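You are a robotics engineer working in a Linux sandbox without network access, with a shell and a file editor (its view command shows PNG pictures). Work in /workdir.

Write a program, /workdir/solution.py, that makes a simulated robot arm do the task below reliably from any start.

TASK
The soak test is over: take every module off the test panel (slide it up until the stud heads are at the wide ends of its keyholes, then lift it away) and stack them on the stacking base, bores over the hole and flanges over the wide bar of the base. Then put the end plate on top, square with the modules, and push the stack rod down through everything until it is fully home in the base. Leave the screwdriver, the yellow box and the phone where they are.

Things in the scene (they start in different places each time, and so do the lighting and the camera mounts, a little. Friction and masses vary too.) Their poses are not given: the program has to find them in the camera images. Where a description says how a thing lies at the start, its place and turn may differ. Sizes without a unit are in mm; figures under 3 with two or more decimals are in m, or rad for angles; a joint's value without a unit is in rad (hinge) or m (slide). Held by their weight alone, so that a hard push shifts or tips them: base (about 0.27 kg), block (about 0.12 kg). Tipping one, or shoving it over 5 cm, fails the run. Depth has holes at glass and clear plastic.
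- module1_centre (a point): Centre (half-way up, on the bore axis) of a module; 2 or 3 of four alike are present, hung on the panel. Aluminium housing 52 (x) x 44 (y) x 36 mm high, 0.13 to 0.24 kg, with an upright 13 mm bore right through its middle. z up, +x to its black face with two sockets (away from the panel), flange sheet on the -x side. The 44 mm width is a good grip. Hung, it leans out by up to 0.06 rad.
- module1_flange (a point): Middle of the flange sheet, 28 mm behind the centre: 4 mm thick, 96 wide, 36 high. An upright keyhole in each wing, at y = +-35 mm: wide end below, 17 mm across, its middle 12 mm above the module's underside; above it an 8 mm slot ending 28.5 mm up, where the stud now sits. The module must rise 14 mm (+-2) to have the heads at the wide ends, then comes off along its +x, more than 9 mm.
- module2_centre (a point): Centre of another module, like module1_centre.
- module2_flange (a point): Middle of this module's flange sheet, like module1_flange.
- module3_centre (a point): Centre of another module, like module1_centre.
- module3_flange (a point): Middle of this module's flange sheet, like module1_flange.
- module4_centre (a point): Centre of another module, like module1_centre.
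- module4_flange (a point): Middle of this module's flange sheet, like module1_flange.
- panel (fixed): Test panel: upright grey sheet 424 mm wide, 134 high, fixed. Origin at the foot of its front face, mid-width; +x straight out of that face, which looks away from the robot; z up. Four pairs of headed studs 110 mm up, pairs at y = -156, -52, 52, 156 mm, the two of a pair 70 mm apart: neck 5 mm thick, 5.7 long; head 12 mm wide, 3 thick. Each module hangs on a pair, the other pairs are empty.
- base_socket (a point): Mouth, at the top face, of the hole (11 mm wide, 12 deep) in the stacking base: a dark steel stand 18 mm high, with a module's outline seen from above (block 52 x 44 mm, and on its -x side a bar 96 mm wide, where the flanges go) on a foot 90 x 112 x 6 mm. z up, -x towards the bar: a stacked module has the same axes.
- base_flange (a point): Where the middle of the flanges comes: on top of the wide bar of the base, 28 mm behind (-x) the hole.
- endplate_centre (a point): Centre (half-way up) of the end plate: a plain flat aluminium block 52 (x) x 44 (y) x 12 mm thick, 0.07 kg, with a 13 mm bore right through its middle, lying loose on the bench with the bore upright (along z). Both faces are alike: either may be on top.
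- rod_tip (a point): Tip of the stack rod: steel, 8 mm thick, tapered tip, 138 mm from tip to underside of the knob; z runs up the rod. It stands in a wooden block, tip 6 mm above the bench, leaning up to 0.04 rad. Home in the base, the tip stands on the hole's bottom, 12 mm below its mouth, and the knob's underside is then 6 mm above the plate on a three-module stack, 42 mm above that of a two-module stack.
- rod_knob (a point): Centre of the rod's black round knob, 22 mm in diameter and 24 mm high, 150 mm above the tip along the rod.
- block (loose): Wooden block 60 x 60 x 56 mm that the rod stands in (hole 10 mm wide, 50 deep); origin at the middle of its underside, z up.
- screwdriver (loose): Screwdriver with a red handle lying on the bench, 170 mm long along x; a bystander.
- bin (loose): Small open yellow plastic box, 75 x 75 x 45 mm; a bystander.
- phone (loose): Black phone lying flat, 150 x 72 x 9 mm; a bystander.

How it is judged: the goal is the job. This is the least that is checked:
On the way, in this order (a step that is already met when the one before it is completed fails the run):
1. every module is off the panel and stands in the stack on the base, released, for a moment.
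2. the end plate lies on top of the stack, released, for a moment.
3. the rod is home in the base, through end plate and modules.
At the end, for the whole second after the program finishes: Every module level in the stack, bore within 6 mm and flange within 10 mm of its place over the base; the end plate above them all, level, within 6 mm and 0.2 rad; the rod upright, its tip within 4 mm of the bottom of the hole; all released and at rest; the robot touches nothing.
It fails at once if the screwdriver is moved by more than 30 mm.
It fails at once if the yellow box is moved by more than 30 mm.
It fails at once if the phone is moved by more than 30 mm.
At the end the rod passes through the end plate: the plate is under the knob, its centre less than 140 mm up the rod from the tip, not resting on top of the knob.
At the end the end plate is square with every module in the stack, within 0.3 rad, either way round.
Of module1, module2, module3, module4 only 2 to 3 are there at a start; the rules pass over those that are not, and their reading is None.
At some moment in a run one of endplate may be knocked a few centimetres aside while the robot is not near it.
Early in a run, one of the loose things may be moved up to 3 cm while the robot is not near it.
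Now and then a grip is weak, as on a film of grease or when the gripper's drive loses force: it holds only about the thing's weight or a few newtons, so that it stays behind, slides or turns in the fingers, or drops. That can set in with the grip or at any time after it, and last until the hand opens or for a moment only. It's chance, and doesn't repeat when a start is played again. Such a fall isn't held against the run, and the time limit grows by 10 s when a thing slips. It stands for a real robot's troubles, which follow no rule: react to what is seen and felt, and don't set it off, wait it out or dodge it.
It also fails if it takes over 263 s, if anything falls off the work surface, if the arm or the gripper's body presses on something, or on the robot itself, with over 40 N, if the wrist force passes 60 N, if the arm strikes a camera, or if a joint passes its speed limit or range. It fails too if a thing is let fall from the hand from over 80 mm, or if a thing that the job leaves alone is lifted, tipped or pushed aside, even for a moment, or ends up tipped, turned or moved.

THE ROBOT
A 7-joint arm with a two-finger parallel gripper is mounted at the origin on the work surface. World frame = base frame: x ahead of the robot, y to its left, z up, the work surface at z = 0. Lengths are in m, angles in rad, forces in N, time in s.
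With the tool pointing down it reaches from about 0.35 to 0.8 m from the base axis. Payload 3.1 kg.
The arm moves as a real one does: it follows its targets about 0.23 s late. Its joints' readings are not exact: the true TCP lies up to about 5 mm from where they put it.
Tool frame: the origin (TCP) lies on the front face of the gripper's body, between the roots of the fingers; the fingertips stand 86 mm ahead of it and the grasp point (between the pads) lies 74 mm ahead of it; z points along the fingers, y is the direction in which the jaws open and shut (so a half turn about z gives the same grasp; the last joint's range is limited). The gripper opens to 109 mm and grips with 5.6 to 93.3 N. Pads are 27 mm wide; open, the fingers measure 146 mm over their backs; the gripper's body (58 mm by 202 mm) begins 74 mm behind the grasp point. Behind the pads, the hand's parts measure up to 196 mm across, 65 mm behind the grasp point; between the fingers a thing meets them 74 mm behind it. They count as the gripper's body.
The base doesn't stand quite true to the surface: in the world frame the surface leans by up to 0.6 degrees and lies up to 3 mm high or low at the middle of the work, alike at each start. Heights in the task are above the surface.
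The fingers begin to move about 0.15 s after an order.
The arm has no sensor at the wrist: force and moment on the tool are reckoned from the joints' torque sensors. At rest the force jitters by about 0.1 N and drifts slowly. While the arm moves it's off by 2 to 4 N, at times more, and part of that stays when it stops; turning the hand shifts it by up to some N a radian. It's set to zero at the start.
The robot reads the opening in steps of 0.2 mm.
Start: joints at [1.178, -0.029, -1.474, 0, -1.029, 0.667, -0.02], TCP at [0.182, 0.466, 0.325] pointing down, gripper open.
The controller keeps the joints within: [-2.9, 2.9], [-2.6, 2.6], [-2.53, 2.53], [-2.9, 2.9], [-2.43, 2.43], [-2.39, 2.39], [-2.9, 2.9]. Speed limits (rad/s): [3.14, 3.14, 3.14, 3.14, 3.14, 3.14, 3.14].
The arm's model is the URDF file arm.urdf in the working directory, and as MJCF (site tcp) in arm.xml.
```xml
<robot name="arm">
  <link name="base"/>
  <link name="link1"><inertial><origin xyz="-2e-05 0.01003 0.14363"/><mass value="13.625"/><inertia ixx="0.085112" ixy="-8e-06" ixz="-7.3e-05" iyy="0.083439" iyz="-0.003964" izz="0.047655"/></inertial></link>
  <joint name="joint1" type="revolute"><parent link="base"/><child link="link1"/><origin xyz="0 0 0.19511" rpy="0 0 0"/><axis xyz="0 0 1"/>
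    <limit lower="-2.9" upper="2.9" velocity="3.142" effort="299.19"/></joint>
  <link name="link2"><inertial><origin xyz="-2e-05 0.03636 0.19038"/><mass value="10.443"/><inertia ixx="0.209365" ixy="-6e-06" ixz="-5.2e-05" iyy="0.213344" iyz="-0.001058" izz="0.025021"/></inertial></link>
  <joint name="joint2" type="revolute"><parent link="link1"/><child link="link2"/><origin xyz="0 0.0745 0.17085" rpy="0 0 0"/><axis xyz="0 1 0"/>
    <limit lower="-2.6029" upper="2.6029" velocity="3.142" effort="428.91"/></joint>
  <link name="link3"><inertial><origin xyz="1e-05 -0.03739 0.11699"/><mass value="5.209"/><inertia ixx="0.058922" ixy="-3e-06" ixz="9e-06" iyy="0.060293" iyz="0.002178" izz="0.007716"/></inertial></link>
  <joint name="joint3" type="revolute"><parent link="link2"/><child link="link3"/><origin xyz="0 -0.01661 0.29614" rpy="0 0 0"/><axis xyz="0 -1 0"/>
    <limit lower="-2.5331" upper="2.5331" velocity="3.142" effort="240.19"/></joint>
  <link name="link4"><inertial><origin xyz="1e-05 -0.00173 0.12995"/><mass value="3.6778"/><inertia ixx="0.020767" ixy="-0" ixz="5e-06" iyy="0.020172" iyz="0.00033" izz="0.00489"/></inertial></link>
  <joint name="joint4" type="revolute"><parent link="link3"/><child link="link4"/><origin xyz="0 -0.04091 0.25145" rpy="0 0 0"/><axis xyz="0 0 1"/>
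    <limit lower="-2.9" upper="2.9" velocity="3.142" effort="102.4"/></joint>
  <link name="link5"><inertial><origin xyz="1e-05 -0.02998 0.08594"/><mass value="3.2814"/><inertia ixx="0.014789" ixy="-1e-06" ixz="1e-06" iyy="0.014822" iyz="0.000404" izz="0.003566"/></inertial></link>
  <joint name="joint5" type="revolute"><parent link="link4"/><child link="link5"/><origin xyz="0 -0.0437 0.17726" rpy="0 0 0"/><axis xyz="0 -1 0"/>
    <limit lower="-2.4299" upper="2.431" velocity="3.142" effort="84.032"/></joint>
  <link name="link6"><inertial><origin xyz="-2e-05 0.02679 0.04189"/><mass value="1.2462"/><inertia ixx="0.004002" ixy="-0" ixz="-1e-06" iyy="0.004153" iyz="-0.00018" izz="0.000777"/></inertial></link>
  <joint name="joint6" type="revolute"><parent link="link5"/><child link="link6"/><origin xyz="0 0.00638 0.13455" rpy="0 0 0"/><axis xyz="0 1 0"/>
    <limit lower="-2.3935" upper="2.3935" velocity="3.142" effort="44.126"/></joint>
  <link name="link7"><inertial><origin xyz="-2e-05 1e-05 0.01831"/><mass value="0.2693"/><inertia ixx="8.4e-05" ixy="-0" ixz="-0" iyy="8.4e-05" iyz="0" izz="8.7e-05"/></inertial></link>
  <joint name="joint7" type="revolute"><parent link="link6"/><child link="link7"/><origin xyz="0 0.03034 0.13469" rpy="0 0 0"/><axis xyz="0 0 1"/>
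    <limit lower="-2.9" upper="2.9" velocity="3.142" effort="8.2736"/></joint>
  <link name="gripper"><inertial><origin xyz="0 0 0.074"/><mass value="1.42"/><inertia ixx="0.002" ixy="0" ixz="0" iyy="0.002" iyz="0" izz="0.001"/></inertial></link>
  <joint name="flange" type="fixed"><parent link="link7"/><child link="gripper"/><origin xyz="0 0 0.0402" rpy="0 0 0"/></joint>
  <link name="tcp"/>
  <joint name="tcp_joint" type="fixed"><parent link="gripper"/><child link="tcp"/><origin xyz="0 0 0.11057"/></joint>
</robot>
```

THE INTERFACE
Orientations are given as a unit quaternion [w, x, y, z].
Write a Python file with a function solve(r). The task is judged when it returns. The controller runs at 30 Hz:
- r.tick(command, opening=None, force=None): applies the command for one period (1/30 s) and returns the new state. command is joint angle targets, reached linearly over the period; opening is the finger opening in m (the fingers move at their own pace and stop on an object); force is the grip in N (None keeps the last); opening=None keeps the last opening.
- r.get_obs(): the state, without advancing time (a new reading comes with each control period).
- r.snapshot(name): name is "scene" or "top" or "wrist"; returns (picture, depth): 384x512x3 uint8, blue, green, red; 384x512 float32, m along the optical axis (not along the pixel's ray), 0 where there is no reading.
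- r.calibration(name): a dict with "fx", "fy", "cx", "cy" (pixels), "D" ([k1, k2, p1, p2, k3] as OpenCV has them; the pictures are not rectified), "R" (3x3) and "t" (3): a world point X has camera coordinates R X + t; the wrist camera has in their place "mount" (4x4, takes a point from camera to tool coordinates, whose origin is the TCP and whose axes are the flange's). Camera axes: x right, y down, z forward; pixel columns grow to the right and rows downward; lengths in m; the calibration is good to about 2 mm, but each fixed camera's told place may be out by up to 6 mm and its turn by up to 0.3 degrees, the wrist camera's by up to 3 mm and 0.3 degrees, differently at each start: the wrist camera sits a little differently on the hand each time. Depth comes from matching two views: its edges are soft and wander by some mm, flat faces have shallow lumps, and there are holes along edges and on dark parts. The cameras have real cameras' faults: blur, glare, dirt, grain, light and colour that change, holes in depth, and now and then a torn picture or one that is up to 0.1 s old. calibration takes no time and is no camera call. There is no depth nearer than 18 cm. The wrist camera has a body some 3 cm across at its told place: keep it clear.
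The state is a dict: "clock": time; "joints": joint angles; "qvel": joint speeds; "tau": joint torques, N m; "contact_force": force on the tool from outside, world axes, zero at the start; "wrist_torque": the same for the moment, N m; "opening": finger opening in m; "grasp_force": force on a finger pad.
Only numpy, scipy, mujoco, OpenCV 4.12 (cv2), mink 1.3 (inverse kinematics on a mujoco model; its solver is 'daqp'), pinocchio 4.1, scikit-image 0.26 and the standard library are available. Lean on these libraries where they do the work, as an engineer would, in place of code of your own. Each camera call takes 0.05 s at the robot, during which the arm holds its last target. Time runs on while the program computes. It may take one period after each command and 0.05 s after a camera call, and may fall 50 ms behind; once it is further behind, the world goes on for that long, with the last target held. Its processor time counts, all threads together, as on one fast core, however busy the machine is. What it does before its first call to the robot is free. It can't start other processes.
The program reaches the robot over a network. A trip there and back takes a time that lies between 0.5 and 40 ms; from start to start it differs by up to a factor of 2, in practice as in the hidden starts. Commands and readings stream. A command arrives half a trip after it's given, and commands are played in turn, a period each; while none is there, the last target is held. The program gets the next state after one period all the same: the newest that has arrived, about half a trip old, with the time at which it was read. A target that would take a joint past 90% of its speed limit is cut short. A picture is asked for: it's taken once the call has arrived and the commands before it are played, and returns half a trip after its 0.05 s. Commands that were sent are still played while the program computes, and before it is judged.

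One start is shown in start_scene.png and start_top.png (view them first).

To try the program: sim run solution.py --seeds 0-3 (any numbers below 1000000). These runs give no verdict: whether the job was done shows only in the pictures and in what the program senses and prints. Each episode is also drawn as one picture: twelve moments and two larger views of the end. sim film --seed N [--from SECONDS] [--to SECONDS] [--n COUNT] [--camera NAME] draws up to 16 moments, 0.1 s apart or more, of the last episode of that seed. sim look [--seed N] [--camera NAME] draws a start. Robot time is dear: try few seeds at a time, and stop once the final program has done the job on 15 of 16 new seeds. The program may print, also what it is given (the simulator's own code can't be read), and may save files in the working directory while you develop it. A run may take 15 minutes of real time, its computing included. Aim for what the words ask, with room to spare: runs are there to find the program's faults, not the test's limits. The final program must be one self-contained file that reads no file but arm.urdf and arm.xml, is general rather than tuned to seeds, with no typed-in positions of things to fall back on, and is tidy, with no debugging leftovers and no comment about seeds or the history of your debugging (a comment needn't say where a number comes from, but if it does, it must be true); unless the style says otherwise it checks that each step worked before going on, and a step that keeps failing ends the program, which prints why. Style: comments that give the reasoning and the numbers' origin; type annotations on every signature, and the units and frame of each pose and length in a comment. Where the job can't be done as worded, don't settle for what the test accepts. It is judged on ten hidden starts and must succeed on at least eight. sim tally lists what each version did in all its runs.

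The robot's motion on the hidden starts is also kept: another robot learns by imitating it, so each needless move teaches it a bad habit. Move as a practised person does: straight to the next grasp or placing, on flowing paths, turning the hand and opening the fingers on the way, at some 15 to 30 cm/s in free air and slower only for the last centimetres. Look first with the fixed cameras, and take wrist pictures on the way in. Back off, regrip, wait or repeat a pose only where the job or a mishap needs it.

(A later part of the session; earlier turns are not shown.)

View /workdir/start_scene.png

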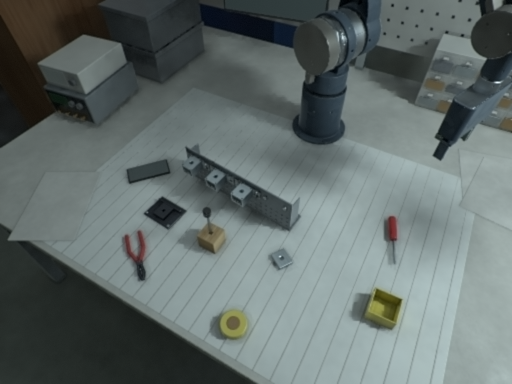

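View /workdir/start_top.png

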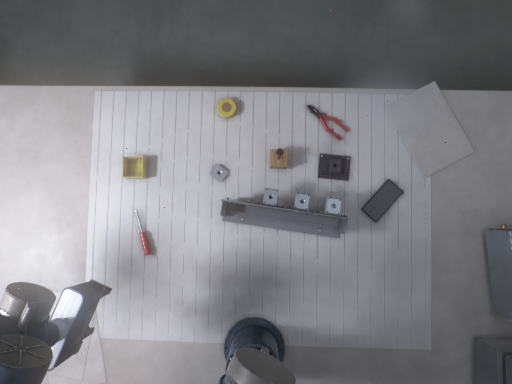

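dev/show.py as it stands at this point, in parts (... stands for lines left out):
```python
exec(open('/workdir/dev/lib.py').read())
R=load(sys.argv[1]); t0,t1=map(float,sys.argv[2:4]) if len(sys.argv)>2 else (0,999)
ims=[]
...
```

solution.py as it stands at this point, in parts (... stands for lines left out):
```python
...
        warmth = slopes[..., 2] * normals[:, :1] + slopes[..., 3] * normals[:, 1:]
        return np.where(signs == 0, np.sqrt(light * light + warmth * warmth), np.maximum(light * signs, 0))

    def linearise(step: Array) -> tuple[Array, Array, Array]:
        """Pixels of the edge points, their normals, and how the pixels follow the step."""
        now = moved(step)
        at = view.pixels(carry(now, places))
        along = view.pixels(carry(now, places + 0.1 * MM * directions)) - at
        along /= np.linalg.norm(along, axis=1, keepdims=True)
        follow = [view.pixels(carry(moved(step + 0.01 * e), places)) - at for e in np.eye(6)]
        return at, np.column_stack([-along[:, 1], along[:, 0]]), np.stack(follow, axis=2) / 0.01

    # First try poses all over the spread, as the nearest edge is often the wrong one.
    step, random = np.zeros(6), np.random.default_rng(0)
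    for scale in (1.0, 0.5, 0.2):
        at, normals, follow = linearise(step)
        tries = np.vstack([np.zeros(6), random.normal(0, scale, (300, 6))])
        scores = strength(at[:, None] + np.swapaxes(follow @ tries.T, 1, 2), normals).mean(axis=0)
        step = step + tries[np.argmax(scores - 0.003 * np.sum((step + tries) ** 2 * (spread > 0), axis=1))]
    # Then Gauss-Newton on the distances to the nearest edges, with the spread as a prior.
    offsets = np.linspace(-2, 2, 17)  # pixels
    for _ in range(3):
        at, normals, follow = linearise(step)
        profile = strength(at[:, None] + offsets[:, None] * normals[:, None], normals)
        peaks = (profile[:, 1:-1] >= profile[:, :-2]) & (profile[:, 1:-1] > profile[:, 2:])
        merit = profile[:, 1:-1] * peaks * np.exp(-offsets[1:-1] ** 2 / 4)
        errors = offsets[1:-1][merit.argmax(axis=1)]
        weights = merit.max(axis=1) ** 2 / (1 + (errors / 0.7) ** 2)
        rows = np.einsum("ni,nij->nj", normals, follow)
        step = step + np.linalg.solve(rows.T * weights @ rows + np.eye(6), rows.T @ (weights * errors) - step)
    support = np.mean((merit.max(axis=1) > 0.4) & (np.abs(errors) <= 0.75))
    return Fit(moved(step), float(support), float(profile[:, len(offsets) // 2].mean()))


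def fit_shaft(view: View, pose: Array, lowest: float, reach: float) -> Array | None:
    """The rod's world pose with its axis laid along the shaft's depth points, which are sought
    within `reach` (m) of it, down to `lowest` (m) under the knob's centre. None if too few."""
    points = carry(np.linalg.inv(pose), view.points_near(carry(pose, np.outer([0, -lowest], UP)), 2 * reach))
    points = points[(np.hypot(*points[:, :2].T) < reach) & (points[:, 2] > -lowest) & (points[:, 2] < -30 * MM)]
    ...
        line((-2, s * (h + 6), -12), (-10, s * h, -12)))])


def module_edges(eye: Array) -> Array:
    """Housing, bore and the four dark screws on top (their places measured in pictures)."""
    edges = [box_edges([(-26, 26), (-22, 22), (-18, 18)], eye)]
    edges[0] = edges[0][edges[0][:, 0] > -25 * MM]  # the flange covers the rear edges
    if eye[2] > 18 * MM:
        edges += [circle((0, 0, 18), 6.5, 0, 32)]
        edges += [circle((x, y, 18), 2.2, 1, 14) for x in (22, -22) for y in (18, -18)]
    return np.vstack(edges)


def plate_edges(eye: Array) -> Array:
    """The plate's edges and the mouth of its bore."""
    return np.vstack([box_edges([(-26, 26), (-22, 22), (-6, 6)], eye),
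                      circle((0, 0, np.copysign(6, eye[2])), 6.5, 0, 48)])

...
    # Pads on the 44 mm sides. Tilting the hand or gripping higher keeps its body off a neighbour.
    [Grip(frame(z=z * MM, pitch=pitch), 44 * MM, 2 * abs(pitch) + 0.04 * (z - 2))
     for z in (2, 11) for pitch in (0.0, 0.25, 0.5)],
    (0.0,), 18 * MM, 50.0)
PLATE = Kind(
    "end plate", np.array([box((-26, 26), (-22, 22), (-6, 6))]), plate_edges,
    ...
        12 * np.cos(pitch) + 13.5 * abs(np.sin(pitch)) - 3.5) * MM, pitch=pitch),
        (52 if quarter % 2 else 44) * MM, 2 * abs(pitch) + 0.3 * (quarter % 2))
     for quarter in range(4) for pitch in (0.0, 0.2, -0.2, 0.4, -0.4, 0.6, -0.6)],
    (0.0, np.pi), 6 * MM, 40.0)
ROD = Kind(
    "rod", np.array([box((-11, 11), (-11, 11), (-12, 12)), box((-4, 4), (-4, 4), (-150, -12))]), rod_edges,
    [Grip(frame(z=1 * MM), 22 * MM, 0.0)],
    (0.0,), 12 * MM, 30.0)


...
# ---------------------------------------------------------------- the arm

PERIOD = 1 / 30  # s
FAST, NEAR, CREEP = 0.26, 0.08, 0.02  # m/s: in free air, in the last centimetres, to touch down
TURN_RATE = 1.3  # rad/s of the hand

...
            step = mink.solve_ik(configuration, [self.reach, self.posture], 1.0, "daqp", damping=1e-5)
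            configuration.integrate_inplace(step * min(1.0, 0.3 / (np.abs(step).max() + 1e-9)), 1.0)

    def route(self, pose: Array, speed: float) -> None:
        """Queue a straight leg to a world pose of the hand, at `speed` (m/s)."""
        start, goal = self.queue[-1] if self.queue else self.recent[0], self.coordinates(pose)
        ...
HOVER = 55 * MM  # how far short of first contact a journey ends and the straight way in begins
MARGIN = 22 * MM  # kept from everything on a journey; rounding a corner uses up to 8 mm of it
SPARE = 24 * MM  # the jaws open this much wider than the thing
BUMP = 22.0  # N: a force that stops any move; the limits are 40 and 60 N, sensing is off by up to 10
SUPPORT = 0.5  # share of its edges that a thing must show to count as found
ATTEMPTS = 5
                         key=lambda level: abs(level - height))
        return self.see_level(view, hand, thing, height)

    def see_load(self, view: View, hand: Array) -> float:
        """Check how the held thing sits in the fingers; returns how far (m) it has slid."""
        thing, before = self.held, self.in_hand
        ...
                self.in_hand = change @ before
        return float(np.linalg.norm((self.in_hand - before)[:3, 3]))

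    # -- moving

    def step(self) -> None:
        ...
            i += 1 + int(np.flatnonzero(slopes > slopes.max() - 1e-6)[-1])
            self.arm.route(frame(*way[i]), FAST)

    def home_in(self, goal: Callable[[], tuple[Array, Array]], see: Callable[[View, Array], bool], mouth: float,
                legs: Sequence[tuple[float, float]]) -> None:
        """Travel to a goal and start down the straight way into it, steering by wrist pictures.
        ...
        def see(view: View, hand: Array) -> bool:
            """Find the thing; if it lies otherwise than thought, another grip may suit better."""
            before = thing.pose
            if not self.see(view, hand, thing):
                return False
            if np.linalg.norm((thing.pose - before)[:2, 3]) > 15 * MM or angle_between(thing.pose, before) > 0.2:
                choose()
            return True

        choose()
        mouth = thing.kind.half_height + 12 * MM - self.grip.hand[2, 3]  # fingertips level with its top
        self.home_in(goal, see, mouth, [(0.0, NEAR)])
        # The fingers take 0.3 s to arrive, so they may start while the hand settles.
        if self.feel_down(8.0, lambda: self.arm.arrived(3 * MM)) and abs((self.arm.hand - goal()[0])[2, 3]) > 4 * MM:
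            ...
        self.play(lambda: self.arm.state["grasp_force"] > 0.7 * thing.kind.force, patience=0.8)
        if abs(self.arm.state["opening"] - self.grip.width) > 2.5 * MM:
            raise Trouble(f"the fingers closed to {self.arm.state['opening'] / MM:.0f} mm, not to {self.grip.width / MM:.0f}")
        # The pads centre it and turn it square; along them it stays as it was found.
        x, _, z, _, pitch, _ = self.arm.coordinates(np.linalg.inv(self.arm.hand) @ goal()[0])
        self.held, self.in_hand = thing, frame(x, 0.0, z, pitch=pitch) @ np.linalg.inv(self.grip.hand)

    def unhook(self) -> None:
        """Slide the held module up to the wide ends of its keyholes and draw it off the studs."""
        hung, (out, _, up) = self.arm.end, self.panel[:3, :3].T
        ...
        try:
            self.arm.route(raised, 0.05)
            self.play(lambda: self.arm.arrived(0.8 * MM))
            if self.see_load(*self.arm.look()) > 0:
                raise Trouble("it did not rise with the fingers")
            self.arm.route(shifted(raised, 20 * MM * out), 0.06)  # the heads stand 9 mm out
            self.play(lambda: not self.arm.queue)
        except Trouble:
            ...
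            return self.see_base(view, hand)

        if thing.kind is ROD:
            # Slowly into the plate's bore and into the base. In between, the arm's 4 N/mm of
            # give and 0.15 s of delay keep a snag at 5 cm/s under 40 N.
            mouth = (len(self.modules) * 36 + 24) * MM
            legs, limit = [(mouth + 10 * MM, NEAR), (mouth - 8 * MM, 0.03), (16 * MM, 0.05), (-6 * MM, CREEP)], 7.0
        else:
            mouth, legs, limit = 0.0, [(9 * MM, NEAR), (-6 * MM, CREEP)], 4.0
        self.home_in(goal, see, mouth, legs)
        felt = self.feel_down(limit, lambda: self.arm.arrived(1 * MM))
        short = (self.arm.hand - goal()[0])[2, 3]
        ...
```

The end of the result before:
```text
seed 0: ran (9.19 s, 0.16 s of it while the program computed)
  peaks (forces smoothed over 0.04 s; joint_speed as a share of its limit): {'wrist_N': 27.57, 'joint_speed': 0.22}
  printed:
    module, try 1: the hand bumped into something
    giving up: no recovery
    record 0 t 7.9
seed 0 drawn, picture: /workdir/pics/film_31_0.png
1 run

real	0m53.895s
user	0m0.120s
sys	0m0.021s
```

```bash
cd /workdir; python3 dev/show.py 0; cat > dev/tr.py <<'E'
exec(open('/workdir/dev/lib.py').read())
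R=load(sys.argv[1]); t0,t1=map(float,sys.argv[2:4]); n=int(sys.argv[4]) if len(sys.argv)>4 else 1
m=mujoco.MjModel.from_xml_path('arm.xml'); c=mink.Configuration(m)
def H(q): c.update(q); return c.get_transform_frame_to_world("tcp","site").as_matrix()@np.linalg.inv(TOOL_IN_HAND)
np.set_printoptions(precision=1)
last=t0
for q,o,s in R['ticks'][::n]:
    if t0<=s['clock']<=t1:
        ev=[e for t,e,_ in R['ev'] if last<t<=s['clock']]; last=s['clock']
        print('%.2f'%s['clock'],co(H(q))[:3],co(H(s['joints'])),s['contact_force'],'%.1f %.1f %.0f'%(o*1e3,s['opening']*1e3,s['grasp_force']),*ev)
E
python3 dev/tr.py 0 0 9 2
```

View /workdir/pics/v.png

```text
0 0 0.0 <lambda> sup 0.88 sc 0.86 cpu 28 [-1.18 -0.81  0.77  0.    0.    0.  ] [ 180.98  462.56  247.3  1198.16   10.25    1.65]
7 3 2.81 module_e sup 0.60 sc 0.60 cpu 32 [ 1.04 -0.88  0.16  7.05  4.93  0.02] [ 513.39   77.84  100.15 -115.75   65.5    15.17]
8 3 2.84 module_e sup 0.55 sc 0.59 cpu 37 [-1.94  0.16  0.13 43.94  3.84  0.08] [ 513.54   77.77  100.31 -128.83   64.54   17.2 ]
9 4 3.29 module_e sup 0.64 sc 0.57 cpu 25 [-0.31 -0.51  0.12  3.44  0.28  0.  ] [ 513.03   77.37  100.27 -111.43   60.57   14.82]
10 4 3.33 module_e sup 0.64 sc 0.58 cpu 33 [ -3.08  -1.12   0.16 -33.13  -0.35   0.01] [513.2   77.25 100.49 -98.07  59.71  12.88]
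11 5 4.95 <lambda> sup 0.60 sc 0.61 cpu 24 [ 0.78  0.17  1.25 -0.23 36.06 -0.  ] [514.93  77.23 117.07 -96.97  94.78  12.96]
12 6 6.77 <lambda> sup 0.65 sc 0.65 cpu 31 [ 1.05  0.29  0.68  0.17 -1.62 -0.  ] [ 556.7  -189.88   99.16  -66.6     1.55    7.42]
13 6 6.8 base_edg sup 0.89 sc 0.82 cpu 44 [-2.7   1.05  0.   -6.58  0.    0.  ] [ 553.38 -191.13   15.35  -68.09    3.45   15.52]
14 7 7.29 <lambda> sup 0.73 sc 0.68 cpu 32 [ 0.86  0.22  0.55 -0.38 10.94 -0.  ] [ 555.39 -191.52   57.81  -66.7    12.96   14.4 ]
15 7 7.33 base_edg sup 0.77 sc 0.77 cpu 44 [-0.12 -0.09  0.   -3.25  0.    0.  ] [ 553.25 -191.21   14.83  -71.29    3.53   15.28]
[(0.0, 'pick'), (4.2, 'unhook'), (5.3, 'place'), (7.9, 'recover')]
0.35 [180.7 463.9 246.5] [ 180.6  463.9  246.5 1198.2   10.2    1.7] [0.1 0.1 0.1] 68.0 109.4 0
0.42 [182.6 461.7 246.2] [ 180.6  463.9  246.5 1198.2   10.3    1.7] [-0.2 -0.1 -0. ] 68.0 109.4 0
0.48 [191.  452.1 244.9] [ 180.7  463.9  246.5 1197.7   10.3    1.8] [-0.5  0.1 -0.3] 68.0 108.7 0
0.55 [204.7 436.3 242.8] [ 182.3  462.6  246.  1190.6   10.1    2.2] [-1.7  1.8  0.4] 68.0 99.8 0
0.62 [218.6 420.4 240.6] [ 187.1  456.6  244.5 1171.    12.2    2.4] [-1.5  2.  -0.3] 68.0 87.5 0
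0.68 [230.3 406.9 238.8] [ 195.6  446.6  243.2 1138.9   15.1    2.3] [-1.5  1.3 -0.6] 68.0 74.7 0
0.75 [241.7 393.8 237.1] [ 206.3  435.   242.1 1099.7   16.2    1.9] [ 0.1  1.4 -0.4] 68.0 69.7 0
0.82 [253.2 380.7 235.3] [ 217.6  422.8  240.8 1057.6   17.2    2. ] [0.2 1.3 0.1] 68.0 68.4 0
0.88 [264.6 367.6 233.5] [ 228.8  410.2  239.2 1014.3   18.8    2.3] [0.5 0.2 0.3] 68.0 68.1 0
0.95 [276.  354.5 231.8] [240.2 397.4 237.6 970.3  20.3   2.6] [ 1.3 -0.4 -0.2] 68.0 68.1 0
1.02 [287.4 341.4 230. ] [251.6 384.4 235.9 925.9  21.9   2.9] [ 2.1  0.1 -0.6] 68.0 68.1 0
1.08 [298.8 328.3 228.2] [263.  371.5 234.2 881.4  23.5   3.3] [ 1.9 -0.2 -0.5] 68.0 68.1 0
1.15 [310.3 315.2 226.4] [274.3 358.4 232.4 836.7  25.1   3.6] [ 2.6 -0.4 -1. ] 68.0 68.1 0
1.22 [321.7 302.1 224.7] [285.7 345.4 230.7 792.   26.6   3.9] [ 3.5 -0.2 -0.7] 68.0 68.1 0
1.28 [333.1 289.  222.9] [297.1 332.4 229.  747.2  28.3   4.2] [ 2.9 -1.1  0.5] 68.0 68.1 0
1.35 [344.5 275.8 221.1] [308.5 319.3 227.2 702.4  29.9   4.5] [ 2.9 -1.7  0.1] 68.0 68.1 0
1.42 [355.9 262.7 219.4] [319.9 306.3 225.4 657.5  31.6   4.8] [ 3.2 -0.2 -1.1] 68.0 68.1 0
1.48 [367.4 249.6 217.6] [331.2 293.2 223.9 612.7  32.8   5.2] [ 3.5 -1.5 -1. ] 68.0 68.1 0
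1.55 [378.8 236.5 215.8] [342.7 280.2 222.8 567.8  33.3   5.6] [ 4.1 -1.4 -0.1] 68.0 68.1 0
1.62 [390.2 223.4 214.1] [353.4 266.6 220.7 523.   36.7   5.6] [ 4.6 -2.1 -0.3] 68.0 68.1 0
1.68 [401.6 210.3 212.3] [363.9 253.1 218.1 478.2  40.9   5.9] [ 4.3 -1.6 -1.4] 68.0 68.1 0
1.75 [413.  197.2 210.5] [375.3 240.1 216.3 433.3  42.2   6.3] [ 5.4 -2.  -2. ] 68.0 68.1 0
1.82 [424.4 184.1 208.8] [387.3 227.4 214.6 388.4  42.2   6.7] [ 5.8 -3.1 -1.2] 68.0 68.1 0
1.88 [435.9 171.  207. ] [398.9 214.5 212.8 343.6  43.3   7.1] [ 5.8 -3.  -1.4] 68.0 68.1 0
1.95 [447.3 157.9 205.2] [410.1 201.3 211.  298.7  45.5   7.3] [ 6.4 -2.8 -1.2] 68.0 68.1 0
2.02 [458.7 144.8 203.5] [421.4 188.2 209.2 253.8  47.4   7.6] [ 5.4 -3.1 -1.2] 68.0 68.1 0
2.08 [470.1 131.7 201.7] [432.7 175.2 207.4 209.   49.3   7.9] [ 5.3 -4.3 -1.5] 68.0 68.1 0
2.15 [481.5 118.6 199.9] [444.  162.1 205.5 164.2  51.3   8.2] [ 5.5 -3.9 -2.3] 68.0 68.1 0
2.22 [493.  105.4 198.2] [455.3 149.  203.7 119.3  53.3   8.4] [ 4.8 -4.6 -1.6] 68.0 68.1 0
2.28 [504.4  92.3 196.4] [466.7 135.9 201.8  74.5  55.3   8.7] [ 5.  -4.6 -0.8] 68.0 68.1 0
2.35 [515.4  79.7 194.5] [478.  122.8 200.   29.7  57.3   9. ] [ 6.1 -6.3 -1.7] 68.0 68.1 0
2.42 [521.8  72.2 191.2] [489.3 109.7 198.1 -14.8  59.1   9.1] [ 5.8 -6.4 -1.6] 68.0 68.1 0
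2.48 [521.3  72.5 185.8] [500.1  97.1 195.8 -56.1  60.    9. ] [ 7.1 -7.9 -1.2] 68.0 68.1 0
2.55 [517.9  76.1 179.5] [508.5  86.8 192.5 -88.4  60.5   8.7] [ 8.2 -9.1 -0.6] 68.0 68.1 0
2.62 [516.3  77.6 173.8] [ 512.5   80.9  188.2 -107.4   62.5    8.7] [ 8.8 -8.9 -0.6] 68.0 68.1 0
2.68 [516.   77.7 168.4] [ 512.9   79.3  183.9 -115.1   66.4    9.2] [ 6.7 -8.4 -0.9] 68.0 68.1 0
2.81 [515.6  77.8 163.1] [ 515.3   79.5  176.5 -118.9   61.6   11.2] [ 7.4 -8.  -0.5] 68.0 68.1 0 see
2.88 [515.3  77.9 157.7] [ 514.9   79.4  172.2 -119.8   62.4   11.1] [ 6.8 -8.3 -0.8] 68.0 68.1 0 see end
2.94 [515.5  77.7 152.7] [ 515.2   79.2  168.3 -120.5   61.6   11.2] [ 7.7 -7.9  0. ] 68.0 68.1 0
3.01 [516.2  76.9 147.9] [ 515.6   79.   164.  -121.3   60.7   11.5] [ 7.3 -7.8 -0. ] 68.0 68.1 0
3.08 [516.6  76.5 143. ] [ 515.6   78.7  159.2 -120.    61.9   12.3] [ 8.1 -7.5 -0.6] 68.0 68.1 0
3.14 [516.   76.8 137.6] [ 515.8   78.   154.2 -118.4   63.4   13.3] [ 7.9 -8.3 -0.7] 68.0 68.1 0
3.21 [515.4  77.1 132.1] [ 516.2   77.3  149.  -117.6   64.3   14.1] [ 7.9 -8.4 -0.7] 68.0 68.1 0 see
3.33 [515.1  77.2 126.8] [ 515.5   77.   140.1 -116.7   66.5   14.6] [ 7.5 -8.1 -0.6] 68.0 68.1 0 see end feel_down
3.39 [514.7  77.3 121.7] [ 515.2   77.1  136.  -116.3   66.8   14.7] [ 6.9 -8.2 -0. ] 68.0 68.1 0
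3.46 [514.3  77.1 117.8] [ 515.7   77.1  132.2 -115.8   64.9   15.2] [ 6.6 -7.7  0.6] 68.0 68.1 0
3.52 [513.9  76.9 114. ] [ 515.6   77.1  127.8 -114.1   63.9   15.5] [ 6.8 -7.4  0. ] 68.0 68.1 0
3.59 [513.6  77.  109.2] [ 514.9   77.1  123.3 -110.4   63.6   15.7] [ 6.3 -7.2 -0.3] 68.0 68.1 0
3.66 [513.4  77.2 103.6] [ 514.4   77.1  119.1 -105.8   62.2   15.1] [ 6.4 -7.9 -0.7] 68.0 68.1 0
3.73 [513.2  77.3 100.4] [ 514.4   77.1  114.8 -102.5   60.3   14.4] [ 6.2 -7.8 -0.5] 68.0 68.1 0
3.79 [513.2  77.3 100.5] [ 514.1   77.2  110.2 -100.6   59.8   14. ] [ 6.7 -7.8 -0.7] 68.0 68.1 0
3.86 [513.3  77.2 101.9] [513.1  77.2 106.1 -99.6  61.5  13.4] [ 6.3 -8.2 -0.9] 68.0 68.1 0
3.92 [513.3  77.2 102.5] [512.6  77.2 103.7 -99.   62.3  13. ] [ 6.  -7.8 -1.2] 0.0 68.1 0 feel_down end
3.99 [513.3  77.2 102.5] [513.2  77.2 103.1 -98.7  60.6  13.1] [ 6.1 -7.5 -0.5] 0.0 68.1 0
4.06 [513.3  77.2 102.5] [514.1  77.3 103.2 -98.4  58.3  13.4] [ 6.2 -7.4 -0.3] 0.0 67.2 0
4.12 [513.3  77.2 102.5] [514.3  77.3 103.2 -98.3  57.6  13.4] [ 6.1 -7.5 -0.5] 0.0 58.5 0
4.19 [513.3  77.2 102.5] [513.9  77.3 103.  -98.2  58.4  13.3] [ 5.7 -7.4 -0.6] 0.0 46.0 0
4.26 [513.3  77.2 102.5] [513.9  77.2 102.9 -99.1  58.4  13.1] [ 6.5 -7.4  0.2] 0.0 43.9 50 pick end unhook
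4.33 [513.3  77.2 103.1] [513.9  77.2 102.9 -99.2  58.3  13.1] [ 6.4 -7.4  0.7] 0.0 43.9 50
4.39 [513.4  77.2 105.6] [513.9  77.2 102.9 -99.   58.3  13.1] [ 6.8 -7.5  1. ] 0.0 43.9 50
4.46 [513.6  77.1 109.9] [513.9  77.2 102.9 -98.9  58.2  13.1] [ 7.4 -7.3  0.4] 0.0 43.9 50
4.53 [513.7  77.  114.1] [513.9  77.2 103.2 -98.5  58.4  13.1] [ 8.3 -7.2 -3.3] 0.0 43.9 50
4.59 [513.8  77.  117.1] [513.9  77.1 105.  -98.3  58.9  13. ] [ 9.4 -7.7 -4.3] 0.0 43.9 50
4.66 [513.8  76.9 118. ] [514.   77.1 108.9 -97.7  59.   12.8] [ 8.2 -7.7 -3.5] 0.0 43.9 50
4.72 [513.8  76.9 117.3] [514.   77.1 112.6 -97.3  59.   12.9] [ 7.7 -7.4 -2.9] 0.0 43.9 50
4.79 [513.8  77.  116.6] [514.1  77.2 114.9 -97.1  58.8  12.9] [ 7.2 -7.7 -3. ] 0.0 43.9 50
4.86 [513.8  77.  116.5] [514.1  77.2 115.8 -97.2  58.7  12.9] [ 7.5 -7.6 -3.5] 0.0 43.9 50 see_load
4.98 [513.8  77.  116.5] [514.   77.1 116.  -97.5  58.8  12.9] [ 8.7 -7.5 -4.1] 0.0 43.9 50 see_load end
5.05 [514.5  76.9 116.5] [514.   77.1 116.1 -97.6  58.9  12.9] [ 8.8 -7.7 -3.8] 0.0 43.9 50
5.12 [517.4  76.6 116.5] [514.   77.1 116.2 -97.7  59.1  12.8] [ 9.2 -7.8 -4.1] 0.0 43.9 50
5.18 [522.2  76.1 116.4] [514.1  77.1 116.8 -97.3  60.   12.7] [ 7.8 -8.  -3.9] 0.0 43.9 50
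5.25 [527.   75.7 116.4] [514.5  77.2 117.5 -96.   62.9  12.3] [ 4.5 -7.9 -2.6] 0.0 43.9 50
5.32 [531.1  75.2 116.4] [517.3  76.9 117.2 -96.3  63.1  12.3] [ 5.1 -7.5 -3.1] 0.0 43.9 50 unhook end place
5.38 [534.4  74.  119.3] [521.6  76.5 116.8 -96.8  61.6  12.7] [ 5.7 -7.  -2.2] 0.0 43.9 50
5.45 [535.8  70.2 131.8] [525.3  75.9 116.6 -97.1  61.9  12.8] [ 5.9 -7.5 -2.8] 0.0 43.9 50
5.52 [535.6  63.7 151.7] [527.5  74.8 118.  -96.9  64.9  12.6] [ 6.2 -7.3 -4.7] 0.0 43.9 50
5.58 [535.7  52.5 165.2] [528.7  72.3 124.1 -96.2  67.8  12.2] [ 5.1 -6.9 -5.7] 0.0 43.9 50
5.65 [537.1  35.2 165.3] [532.1  67.9 135.4 -94.7  63.3  12.8] [ 5.7 -6.  -4.1] 0.0 43.9 50
5.72 [538.8  14.7 160.6] [536.4  60.2 148.3 -92.5  53.5  13.8] [ 7.2 -6.  -1.7] 0.0 43.9 50
5.78 [540.7  -7.2 158.4] [540.4  48.2 157.1 -90.9  43.4  14.3] [ 7.9 -5.4  0.2] 0.0 43.9 50
5.85 [542.9 -32.9 157.9] [540.9  32.7 159.7 -89.4  42.   13.5] [ 7.3 -5.1 -1.7] 0.0 43.9 50
5.92 [545.3 -60.7 157.4] [540.8  14.5 159.9 -87.1  43.   13.1] [ 6.4 -6.2 -2.6] 0.0 43.9 50
5.98 [547.6 -87.1 156.9] [543.1  -6.8 160.2 -84.6  37.7  12.9] [ 7.3 -5.4 -1.8] 0.0 43.9 50
6.05 [ 549.7 -112.7  156.5] [545.2 -30.6 160.5 -82.5  32.7  12.1] [ 6.1 -5.8 -2.1] 0.0 43.9 50
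6.12 [ 551.7 -136.   154.1] [547.5 -55.4 160.2 -80.3  27.   11.4] [ 6.7 -5.8 -3. ] 0.0 43.9 50
6.18 [ 553.1 -152.2  145.5] [549.8 -80.4 159.7 -78.3  21.5  10.7] [ 7.1 -6.7 -1.7] 0.0 43.9 50
6.25 [ 554.  -162.3  131.5] [ 552.1 -104.4  158.   -77.2   15.     9.3] [ 7.3 -8.3 -1.2] 0.0 43.9 50
6.32 [ 554.9 -172.3  117.5] [ 553.5 -125.1  153.4  -76.    10.9    8.2] [ 6.6 -8.   0. ] 0.0 43.9 50
6.38 [ 555.9 -184.8  105.6] [ 554.4 -141.6  144.9  -73.8    7.8    8.1] [ 7.7 -7.6 -0.2] 0.0 43.9 50
6.45 [ 556.8 -195.3   95. ] [ 554.6 -155.5  134.2  -70.7    7.2    8.4] [ 6.6 -6.6 -1.1] 0.0 43.9 50
6.52 [ 557.1 -198.7   87.9] [ 555.3 -168.8  123.2  -68.6    5.2    8. ] [ 6.6 -7.5 -1.2] 0.0 43.9 50
6.58 [ 556.9 -196.1   83.8] [ 555.7 -180.4  112.4  -68.     3.7    7.5] [ 6.7 -7.9 -1.6] 0.0 43.9 50
6.65 [ 556.6 -193.2   79.7] [ 555.6 -188.1  102.6  -67.6    3.2    7.3] [ 6.7 -8.7 -1.9] 0.0 43.9 50
6.77 [ 556.6 -192.9   74.5] [ 556.  -191.4   90.1  -63.8    2.5    8.5] [ 6.3 -7.1 -2.1] 0.0 43.9 50 see_load see_load end see_base
6.83 [ 556.6 -192.8   69. ] [ 556.4 -191.3   85.2  -61.6    1.7    9.1] [ 5.6 -6.3 -1.9] 0.0 43.9 50 see_base end
6.90 [ 555.9 -192.5   63.9] [ 557.4 -191.6   81.2  -60.3   -0.6    8.5] [ 5.9 -6.5 -0.4] 0.0 43.9 50
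6.97 [ 554.3 -192.    59. ] [ 558.1 -191.9   76.8  -60.1   -2.4    8.3] [ 6.2 -6.7 -0.7] 0.0 43.9 50
7.03 [ 553.4 -191.6   54. ] [ 557.4 -191.7   71.5  -61.3   -1.5    9.9] [ 6.7 -7.3 -1.6] 0.0 43.9 50
7.10 [ 553.6 -191.6   48.5] [ 555.8 -191.5   65.9  -63.5    0.7   12.2] [ 5.9 -6.3 -1.2] 0.0 43.9 50
7.17 [ 554.  -191.6   43.6] [ 554.8 -191.6   60.5  -65.6    1.9   13.9] [ 6.  -6.4 -0.7] 0.0 43.9 50
7.29 [ 554.  -191.6   41.2] [ 554.2 -191.7   51.   -67.4    2.3   15.1] [ 6.9 -6.8 -1.9] 0.0 43.9 50 see_load see_load end see_base
7.36 [ 554.  -191.6   40.8] [ 553.5 -191.4   47.1  -67.7    3.8   15.8] [ 6.7 -7.2 -2.2] 0.0 43.9 50 see_base end feel_down
7.42 [ 554.  -191.6   40.5] [ 553.5 -191.3   44.6  -67.8    3.7   15.9] [ 6.7 -7.2 -2.3] 0.0 43.9 50
7.49 [ 553.9 -191.6   39.7] [ 553.9 -191.5   43.3  -67.8    2.6   15.6] [ 7.1 -7.3 -1.8] 0.0 43.9 50
7.56 [ 553.8 -191.6   38.6] [ 554.4 -191.7   42.5  -68.1    1.5   15.2] [ 7.4 -7.2 -1.5] 0.0 43.9 50
7.62 [ 553.9 -191.6   37.1] [ 554.6 -191.8   41.7  -69.2    0.9   15. ] [ 7.4 -7.  -1.8] 0.0 43.9 50
7.69 [ 553.9 -191.6   35.7] [ 554.5 -191.8   40.5  -70.     0.9   15. ] [ 7.8 -6.8 -1.4] 0.0 43.9 50
7.76 [ 553.9 -191.6   34.3] [ 554.3 -191.7   39.1  -70.5    1.3   15.1] [ 7.8 -6.7 -1.8] 0.0 43.9 50
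7.83 [ 553.9 -191.5   32.9] [ 554.1 -191.6   37.6  -70.8    1.7   15.2] [ 7.7 -6.9 -1.7] 0.0 43.9 50
7.89 [ 553.9 -191.5   31.6] [ 554.  -191.5   36.2  -71.     2.1   15.4] [ 6.3 -6.5 25.4] 0.0 43.9 50 recover
```

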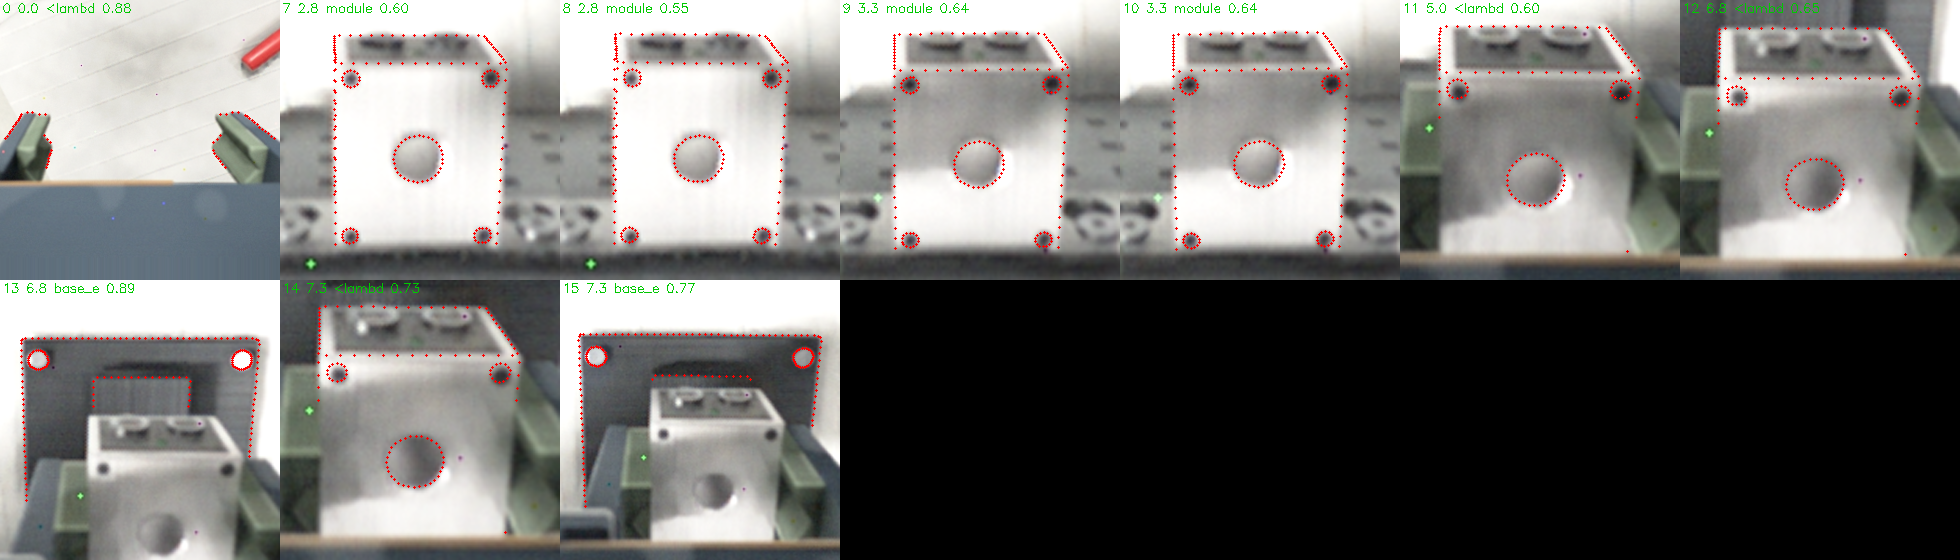

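```bash
cd /workdir; cat > dev/ed.py <<'E'
def edit(*pairs,f='/workdir/solution.py'):
    s=open(f).read()
    for p in pairs:
        if len(p)==2:
            assert s.count(p[0])==1,(s.count(p[0]),p[0][:80]); s=s.replace(p[0],p[1])
        else:
            assert s.count(p[0])==1,(s.count(p[0]),p[0][:80]); a=s.index(p[0]); b=s.index(p[1],a); s=s[:a]+p[2]+s[b:]
    open(f,'w').write(s)
E
cat > /tmp/e.py <<'E'
import sys; sys.path.insert(0,'/workdir/dev'); from ed import edit
edit(
('    def linearise(step','def fit_shaft','''    def linearise(step: Array) -> tuple[Array, Array, Array]:
        """Pixels of the edge points, their normals, and how the pixels follow the step."""
        now = moved(step)
        at = view.pixels(carry(now, places))
        along = view.pixels(carry(now, places + 0.1 * MM * directions)) - at
        along /= np.linalg.norm(along, axis=1, keepdims=True)
        follow = [view.pixels(carry(moved(step + 0.01 * e), places)) - at for e in np.eye(6)]
        return at, np.column_stack([-along[:, 1], along[:, 0]]), np.stack(follow, axis=2) / 0.01

    # First try poses all over the spread, as the nearest edge is often the wrong one.
    step, random = np.zeros(6), np.random.default_rng(0)
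    at, normals, follow = linearise(step)
    for scale in (1.0, 0.5, 0.25):
        tries = step + np.vstack([np.zeros(6), random.normal(0, scale, (250, 6)) * (spread > 0)])
        scores = strength(at[:, None] + np.swapaxes(follow @ tries.T, 1, 2), normals).mean(axis=0)
        step = tries[np.argmax(scores - 0.003 * np.sum(tries ** 2, axis=1))]
    # Then Gauss-Newton on the distances to the nearest edges, with the spread as a prior.
    offsets = np.linspace(-2.5, 2.5, 21)  # pixels
    for _ in range(3):
        at, normals, follow = linearise(step)
        profile = strength(at[:, None] + offsets[:, None] * normals[:, None], normals)
        peaks = (profile[:, 1:-1] >= profile[:, :-2]) & (profile[:, 1:-1] > profile[:, 2:])
        merit = profile[:, 1:-1] * peaks * np.exp(-offsets[1:-1] ** 2 / 8)
        found, height = offsets[1:-1][merit.argmax(axis=1)], merit.max(axis=1)
        rows, change = np.einsum("ni,nij->nj", normals, follow), np.zeros(6)
        for width in (2.0, 1.0, 0.7):  # pixels: ever less patience with stray edges
            weights = 2 * height ** 2 / (1 + ((found - rows @ change) / width) ** 2)
            change = np.linalg.solve(rows.T * weights @ rows + np.eye(6), rows.T @ (weights * found) - step)
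        step = step + change
    support = np.mean((height > 0.4) & (np.abs(found - rows @ change) < 0.9))
    return Fit(moved(step), float(support), float(profile[:, len(offsets) // 2].mean()))


'''),
('def module_edges','def plate_edges','''def module_edges(eye: Array) -> Array:
    """The module's clearest edges; the screws' and the black face's places are from pictures."""
    if eye[2] < 60 * MM:  # seen from the side or from below, as after a fall
        return np.vstack([box_edges([(-26, 26), (-22, 22), (-18, 18)], eye),
                          box_edges([(-30, -26), (-48, 48), (-18, 18)], eye, outline_only=True)])
    edges = [line((-24, y, 18), (26, y, 18)) for y in (22, -22)] + [circle((0, 0, 18), 6.5, 0, 24)]
    edges += [circle((x, y, 18), 1.9, 1, 14) for x in (22, -22) for y in (18, -18)]
    if eye[0] > 50 * MM:
        edges += [line((26.3, 18, 15), (26.3, -18, 15), 1)]
    return np.vstack(edges)


'''),
('    def route(self','    def halt','''    def route(self, poses: Array, speed: float) -> None:
        """Queue straight legs through one or more world poses of the hand, at `speed` (m/s)."""
        start = self.queue[-1] if self.queue else self.recent[0]
        way = np.array([start, *map(self.coordinates, np.reshape(poses, (-1, 4, 4)))])
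        legs = np.diff(way, axis=0)
        times = np.cumsum([0, *np.maximum(np.linalg.norm(legs[:, :3], axis=1) / speed,
                                          np.linalg.norm(legs[:, 3:], axis=1) / TURN_RATE) + 1e-9])
        ticks = np.linspace(0, times[-1], max(1, int(times[-1] / PERIOD + 0.7)) + 1)[1:]
        self.queue.extend(np.column_stack([np.interp(ticks, times, column) for column in way.T]))

'''),
('        i = 0\n        while i','    def home_in','''        i, corners = 0, []
        while i < len(way) - 1:
            i += 1 + int(np.argmax((way[i + 1:, 2] - way[i, 2]) / (share[i + 1:] - share[i])))
            corners.append(frame(*way[i]))
        self.arm.route(np.array(corners), FAST)

'''),
('FAST, NEAR, CREEP = 0.26, 0.08, 0.02  # m/s: in free air, in the last centimetres, to touch down',
 '''# Speeds (m/s): in free air, on the way in, in its last 3 cm, and to touch down. Meeting something
# hard was measured to give 14 N per cm/s; a picture 0.1 s old misleads by 4.5 mm at CLOSE.
FAST, NEAR, CLOSE, CREEP = 0.26, 0.09, 0.045, 0.012'''),
('BUMP = 22.0','BUMP = 28.0'),
('    (0.0,), 18 * MM, 50.0)','    (0.0,), 18 * MM, 35.0)'),
('(0.0, np.pi), 6 * MM, 40.0)','(0.0, np.pi), 6 * MM, 30.0)'),
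('(0.0,), 12 * MM, 30.0)','(0.0,), 12 * MM, 20.0)'),
('    def see_load','    # -- moving','''    def fit_load(self, view: View, hand: Array, start: Array, spread: Sequence[float]) -> Fit:
        """Fit the held thing, from a pose in the hand frame; the result too is in that frame, and
        `spread` is along and about the hand's axes, as flat pads let it move in x, z and pitch only."""
        def model(eye: Array) -> Array:
            """Its edges in the hand frame."""
            return rebased(self.held.kind.edges(carry(np.linalg.inv(start), eye)), start)

        self.step()
        fit = fit_edges(view, model, hand, spread, hand @ hand_screens(self.arm.state["opening"]))
        return Fit(np.linalg.inv(hand) @ fit.pose @ start, fit.support, fit.score)

    def see_load(self, view: View, hand: Array) -> bool:
        """Check how the held thing sits in the fingers; False if it has moved in them."""
        before = self.in_hand
        if self.held.kind is ROD:
            shaft = fit_shaft(view, hand @ before, 135 * MM, 12 * MM)
            start = before if shaft is None else np.linalg.inv(hand) @ shaft
            fit = self.fit_load(view, hand, start, (0.3, 0.3, 3, 0, 0, 0))
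            slid = fit.support > SUPPORT and abs((fit.pose - start)[2, 3]) > 2 * MM
            self.in_hand = fit.pose if slid else start
            return not slid
        fit = self.fit_load(view, hand, before, (2.5, 0.5, 2.5, 0, 30, 5))
        # Its distance shows less clearly than its place in the picture, so the latter decides.
        corners = np.array([[20, 20, 0], [20, -20, 0], [-20, 0, 0]]) * MM + self.held.kind.half_height * UP
        moved = np.linalg.norm(view.pixels(carry(hand @ fit.pose, corners)) - view.pixels(carry(hand @ before, corners)), axis=1)
        if moved.mean() > 1.5:
            self.in_hand = fit.pose
        return moved.mean() <= 1.5

'''),
('''        self.home_in(goal, see, mouth, [(0.0, NEAR)])''','''        hanging = thing.parked and thing.kind is MODULE  # nothing is near under the fingertips
        self.home_in(goal, see, mouth, [(0.0, NEAR)] if hanging else
                     [(mouth + 28 * MM, NEAR), (3 * MM, CLOSE), (0.0, 1.5 * CREEP)])'''),
('        # The pads centre it','    def unhook','''        # The pads centre it and turn it square; along them it stays as it was found, but for the
        # height, which this picture at rest tells better than those taken on the move.
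        view, hand = self.arm.look()
        found = shifted(goal()[0], (self.height - view.height_of(thing.pose[:3, 3])) * UP)
        x, _, z, _, pitch, _ = self.arm.coordinates(np.linalg.inv(hand) @ found)
        self.held, self.in_hand = thing, frame(x, 0.0, z, pitch=pitch) @ np.linalg.inv(self.grip.hand)
        if thing.kind is not ROD:
            fit = self.fit_load(view, hand, self.in_hand, (0.7, 0.5, 0, 0, 0, 5))
            self.in_hand = fit.pose if fit.support > SUPPORT else self.in_hand

'''),
('''            if not self.see(view, hand, thing):
                return False
''','''            if not self.see(view, hand, thing):
                return False
            self.height = view.height_of(thing.pose[:3, 3])
'''),
('if self.see_load(*self.arm.look()) > 0:','if not self.see_load(*self.arm.look()):'),
('raised, 20 * MM * out), 0.06)','raised, 22 * MM * out), 0.06)'),
('            # Slowly into the plate','        self.home_in(goal, see, mouth, legs)','''            # Slowly into the plate's bore and onto the hole's bottom. A snag in between makes
            # the knob slide in its light grip.
            mouth = (len(self.modules) * 36 + 24) * MM
            legs, limit = [(mouth + 28 * MM, NEAR), (mouth + 6 * MM, CLOSE), (mouth - 6 * MM, 2 * CREEP),
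                           (16 * MM, CLOSE), (4 * MM, 2 * CREEP), (-6 * MM, CREEP)], 7.0
        else:
            mouth, legs, limit = 0.0, [(28 * MM, NEAR), (5 * MM, CLOSE), (-6 * MM, CREEP)], 4.0
'''),
)
E
python3 /tmp/e.py; cat > dev/t6.py <<'E'
exec(open('/workdir/dev/lib.py').read())
R=load(0); rng=np.random.default_rng(1); ims=[]
for i in (7,9,13,15):
    f=R['fits'][i]; v=view(R,f['shot']); model=globals()[f['name']]; o=[]
    for k in range(12):
        g=fit_edges(v,model,f['pose']@frame(*rng.normal(0,.002,2),0,rng.normal(0,.02)),f['spread'],f['screens']); o.append([*co(g.pose),g.support*100])
    print(i,np.mean(o,0),np.std(o,0))
    print('  false',[round(fit_edges(v,model,f['pose']@frame(*d),f['spread'],f['screens']).support,2) for d in [(.012,0),(-.012,0),(0,.012),(0,-.012),(.02,.02),(-.025,0),(0,0,0,3.14)]])
    W=carry(g.pose,model(carry(np.linalg.inv(g.pose),v.eye))[:,:3]); ims.append(crop(v,v.pixels(W),~hidden(W,v.eye,f['screens']),out=700))
tile(ims,2)
E
python3 dev/t6.py
```

View /workdir/pics/v.png

```text
7 [ 513.21   77.7   100.37 -106.12   64.06   15.8    74.73] [0.04 0.01 0.04 0.81 1.05 0.06 0.89]
  false [0.73, 0.29, 0.26, 0.16, 0.16, 0.23, 0.77]
9 [ 513.45   77.32  100.53 -109.77   63.25   14.93   89.52] [0.02 0.01 0.02 0.86 0.34 0.04 0.33]
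  false [0.29, 0.22, 0.2, 0.16, 0.16, 0.24, 0.88]
13 [ 553.38 -191.13   15.35  -68.27    3.45   15.52   89.82] [0.01 0.02 0.   0.38 0.01 0.   1.52]
  false [0.31, 0.41, 0.28, 0.91, 0.15, 0.37, 0.82]
15 [ 553.32 -191.19   14.83  -72.3     3.55   15.27   75.12] [0.01 0.03 0.   0.26 0.   0.   1.03]
  false [0.28, 0.3, 0.26, 0.3, 0.13, 0.22, 0.65]
```

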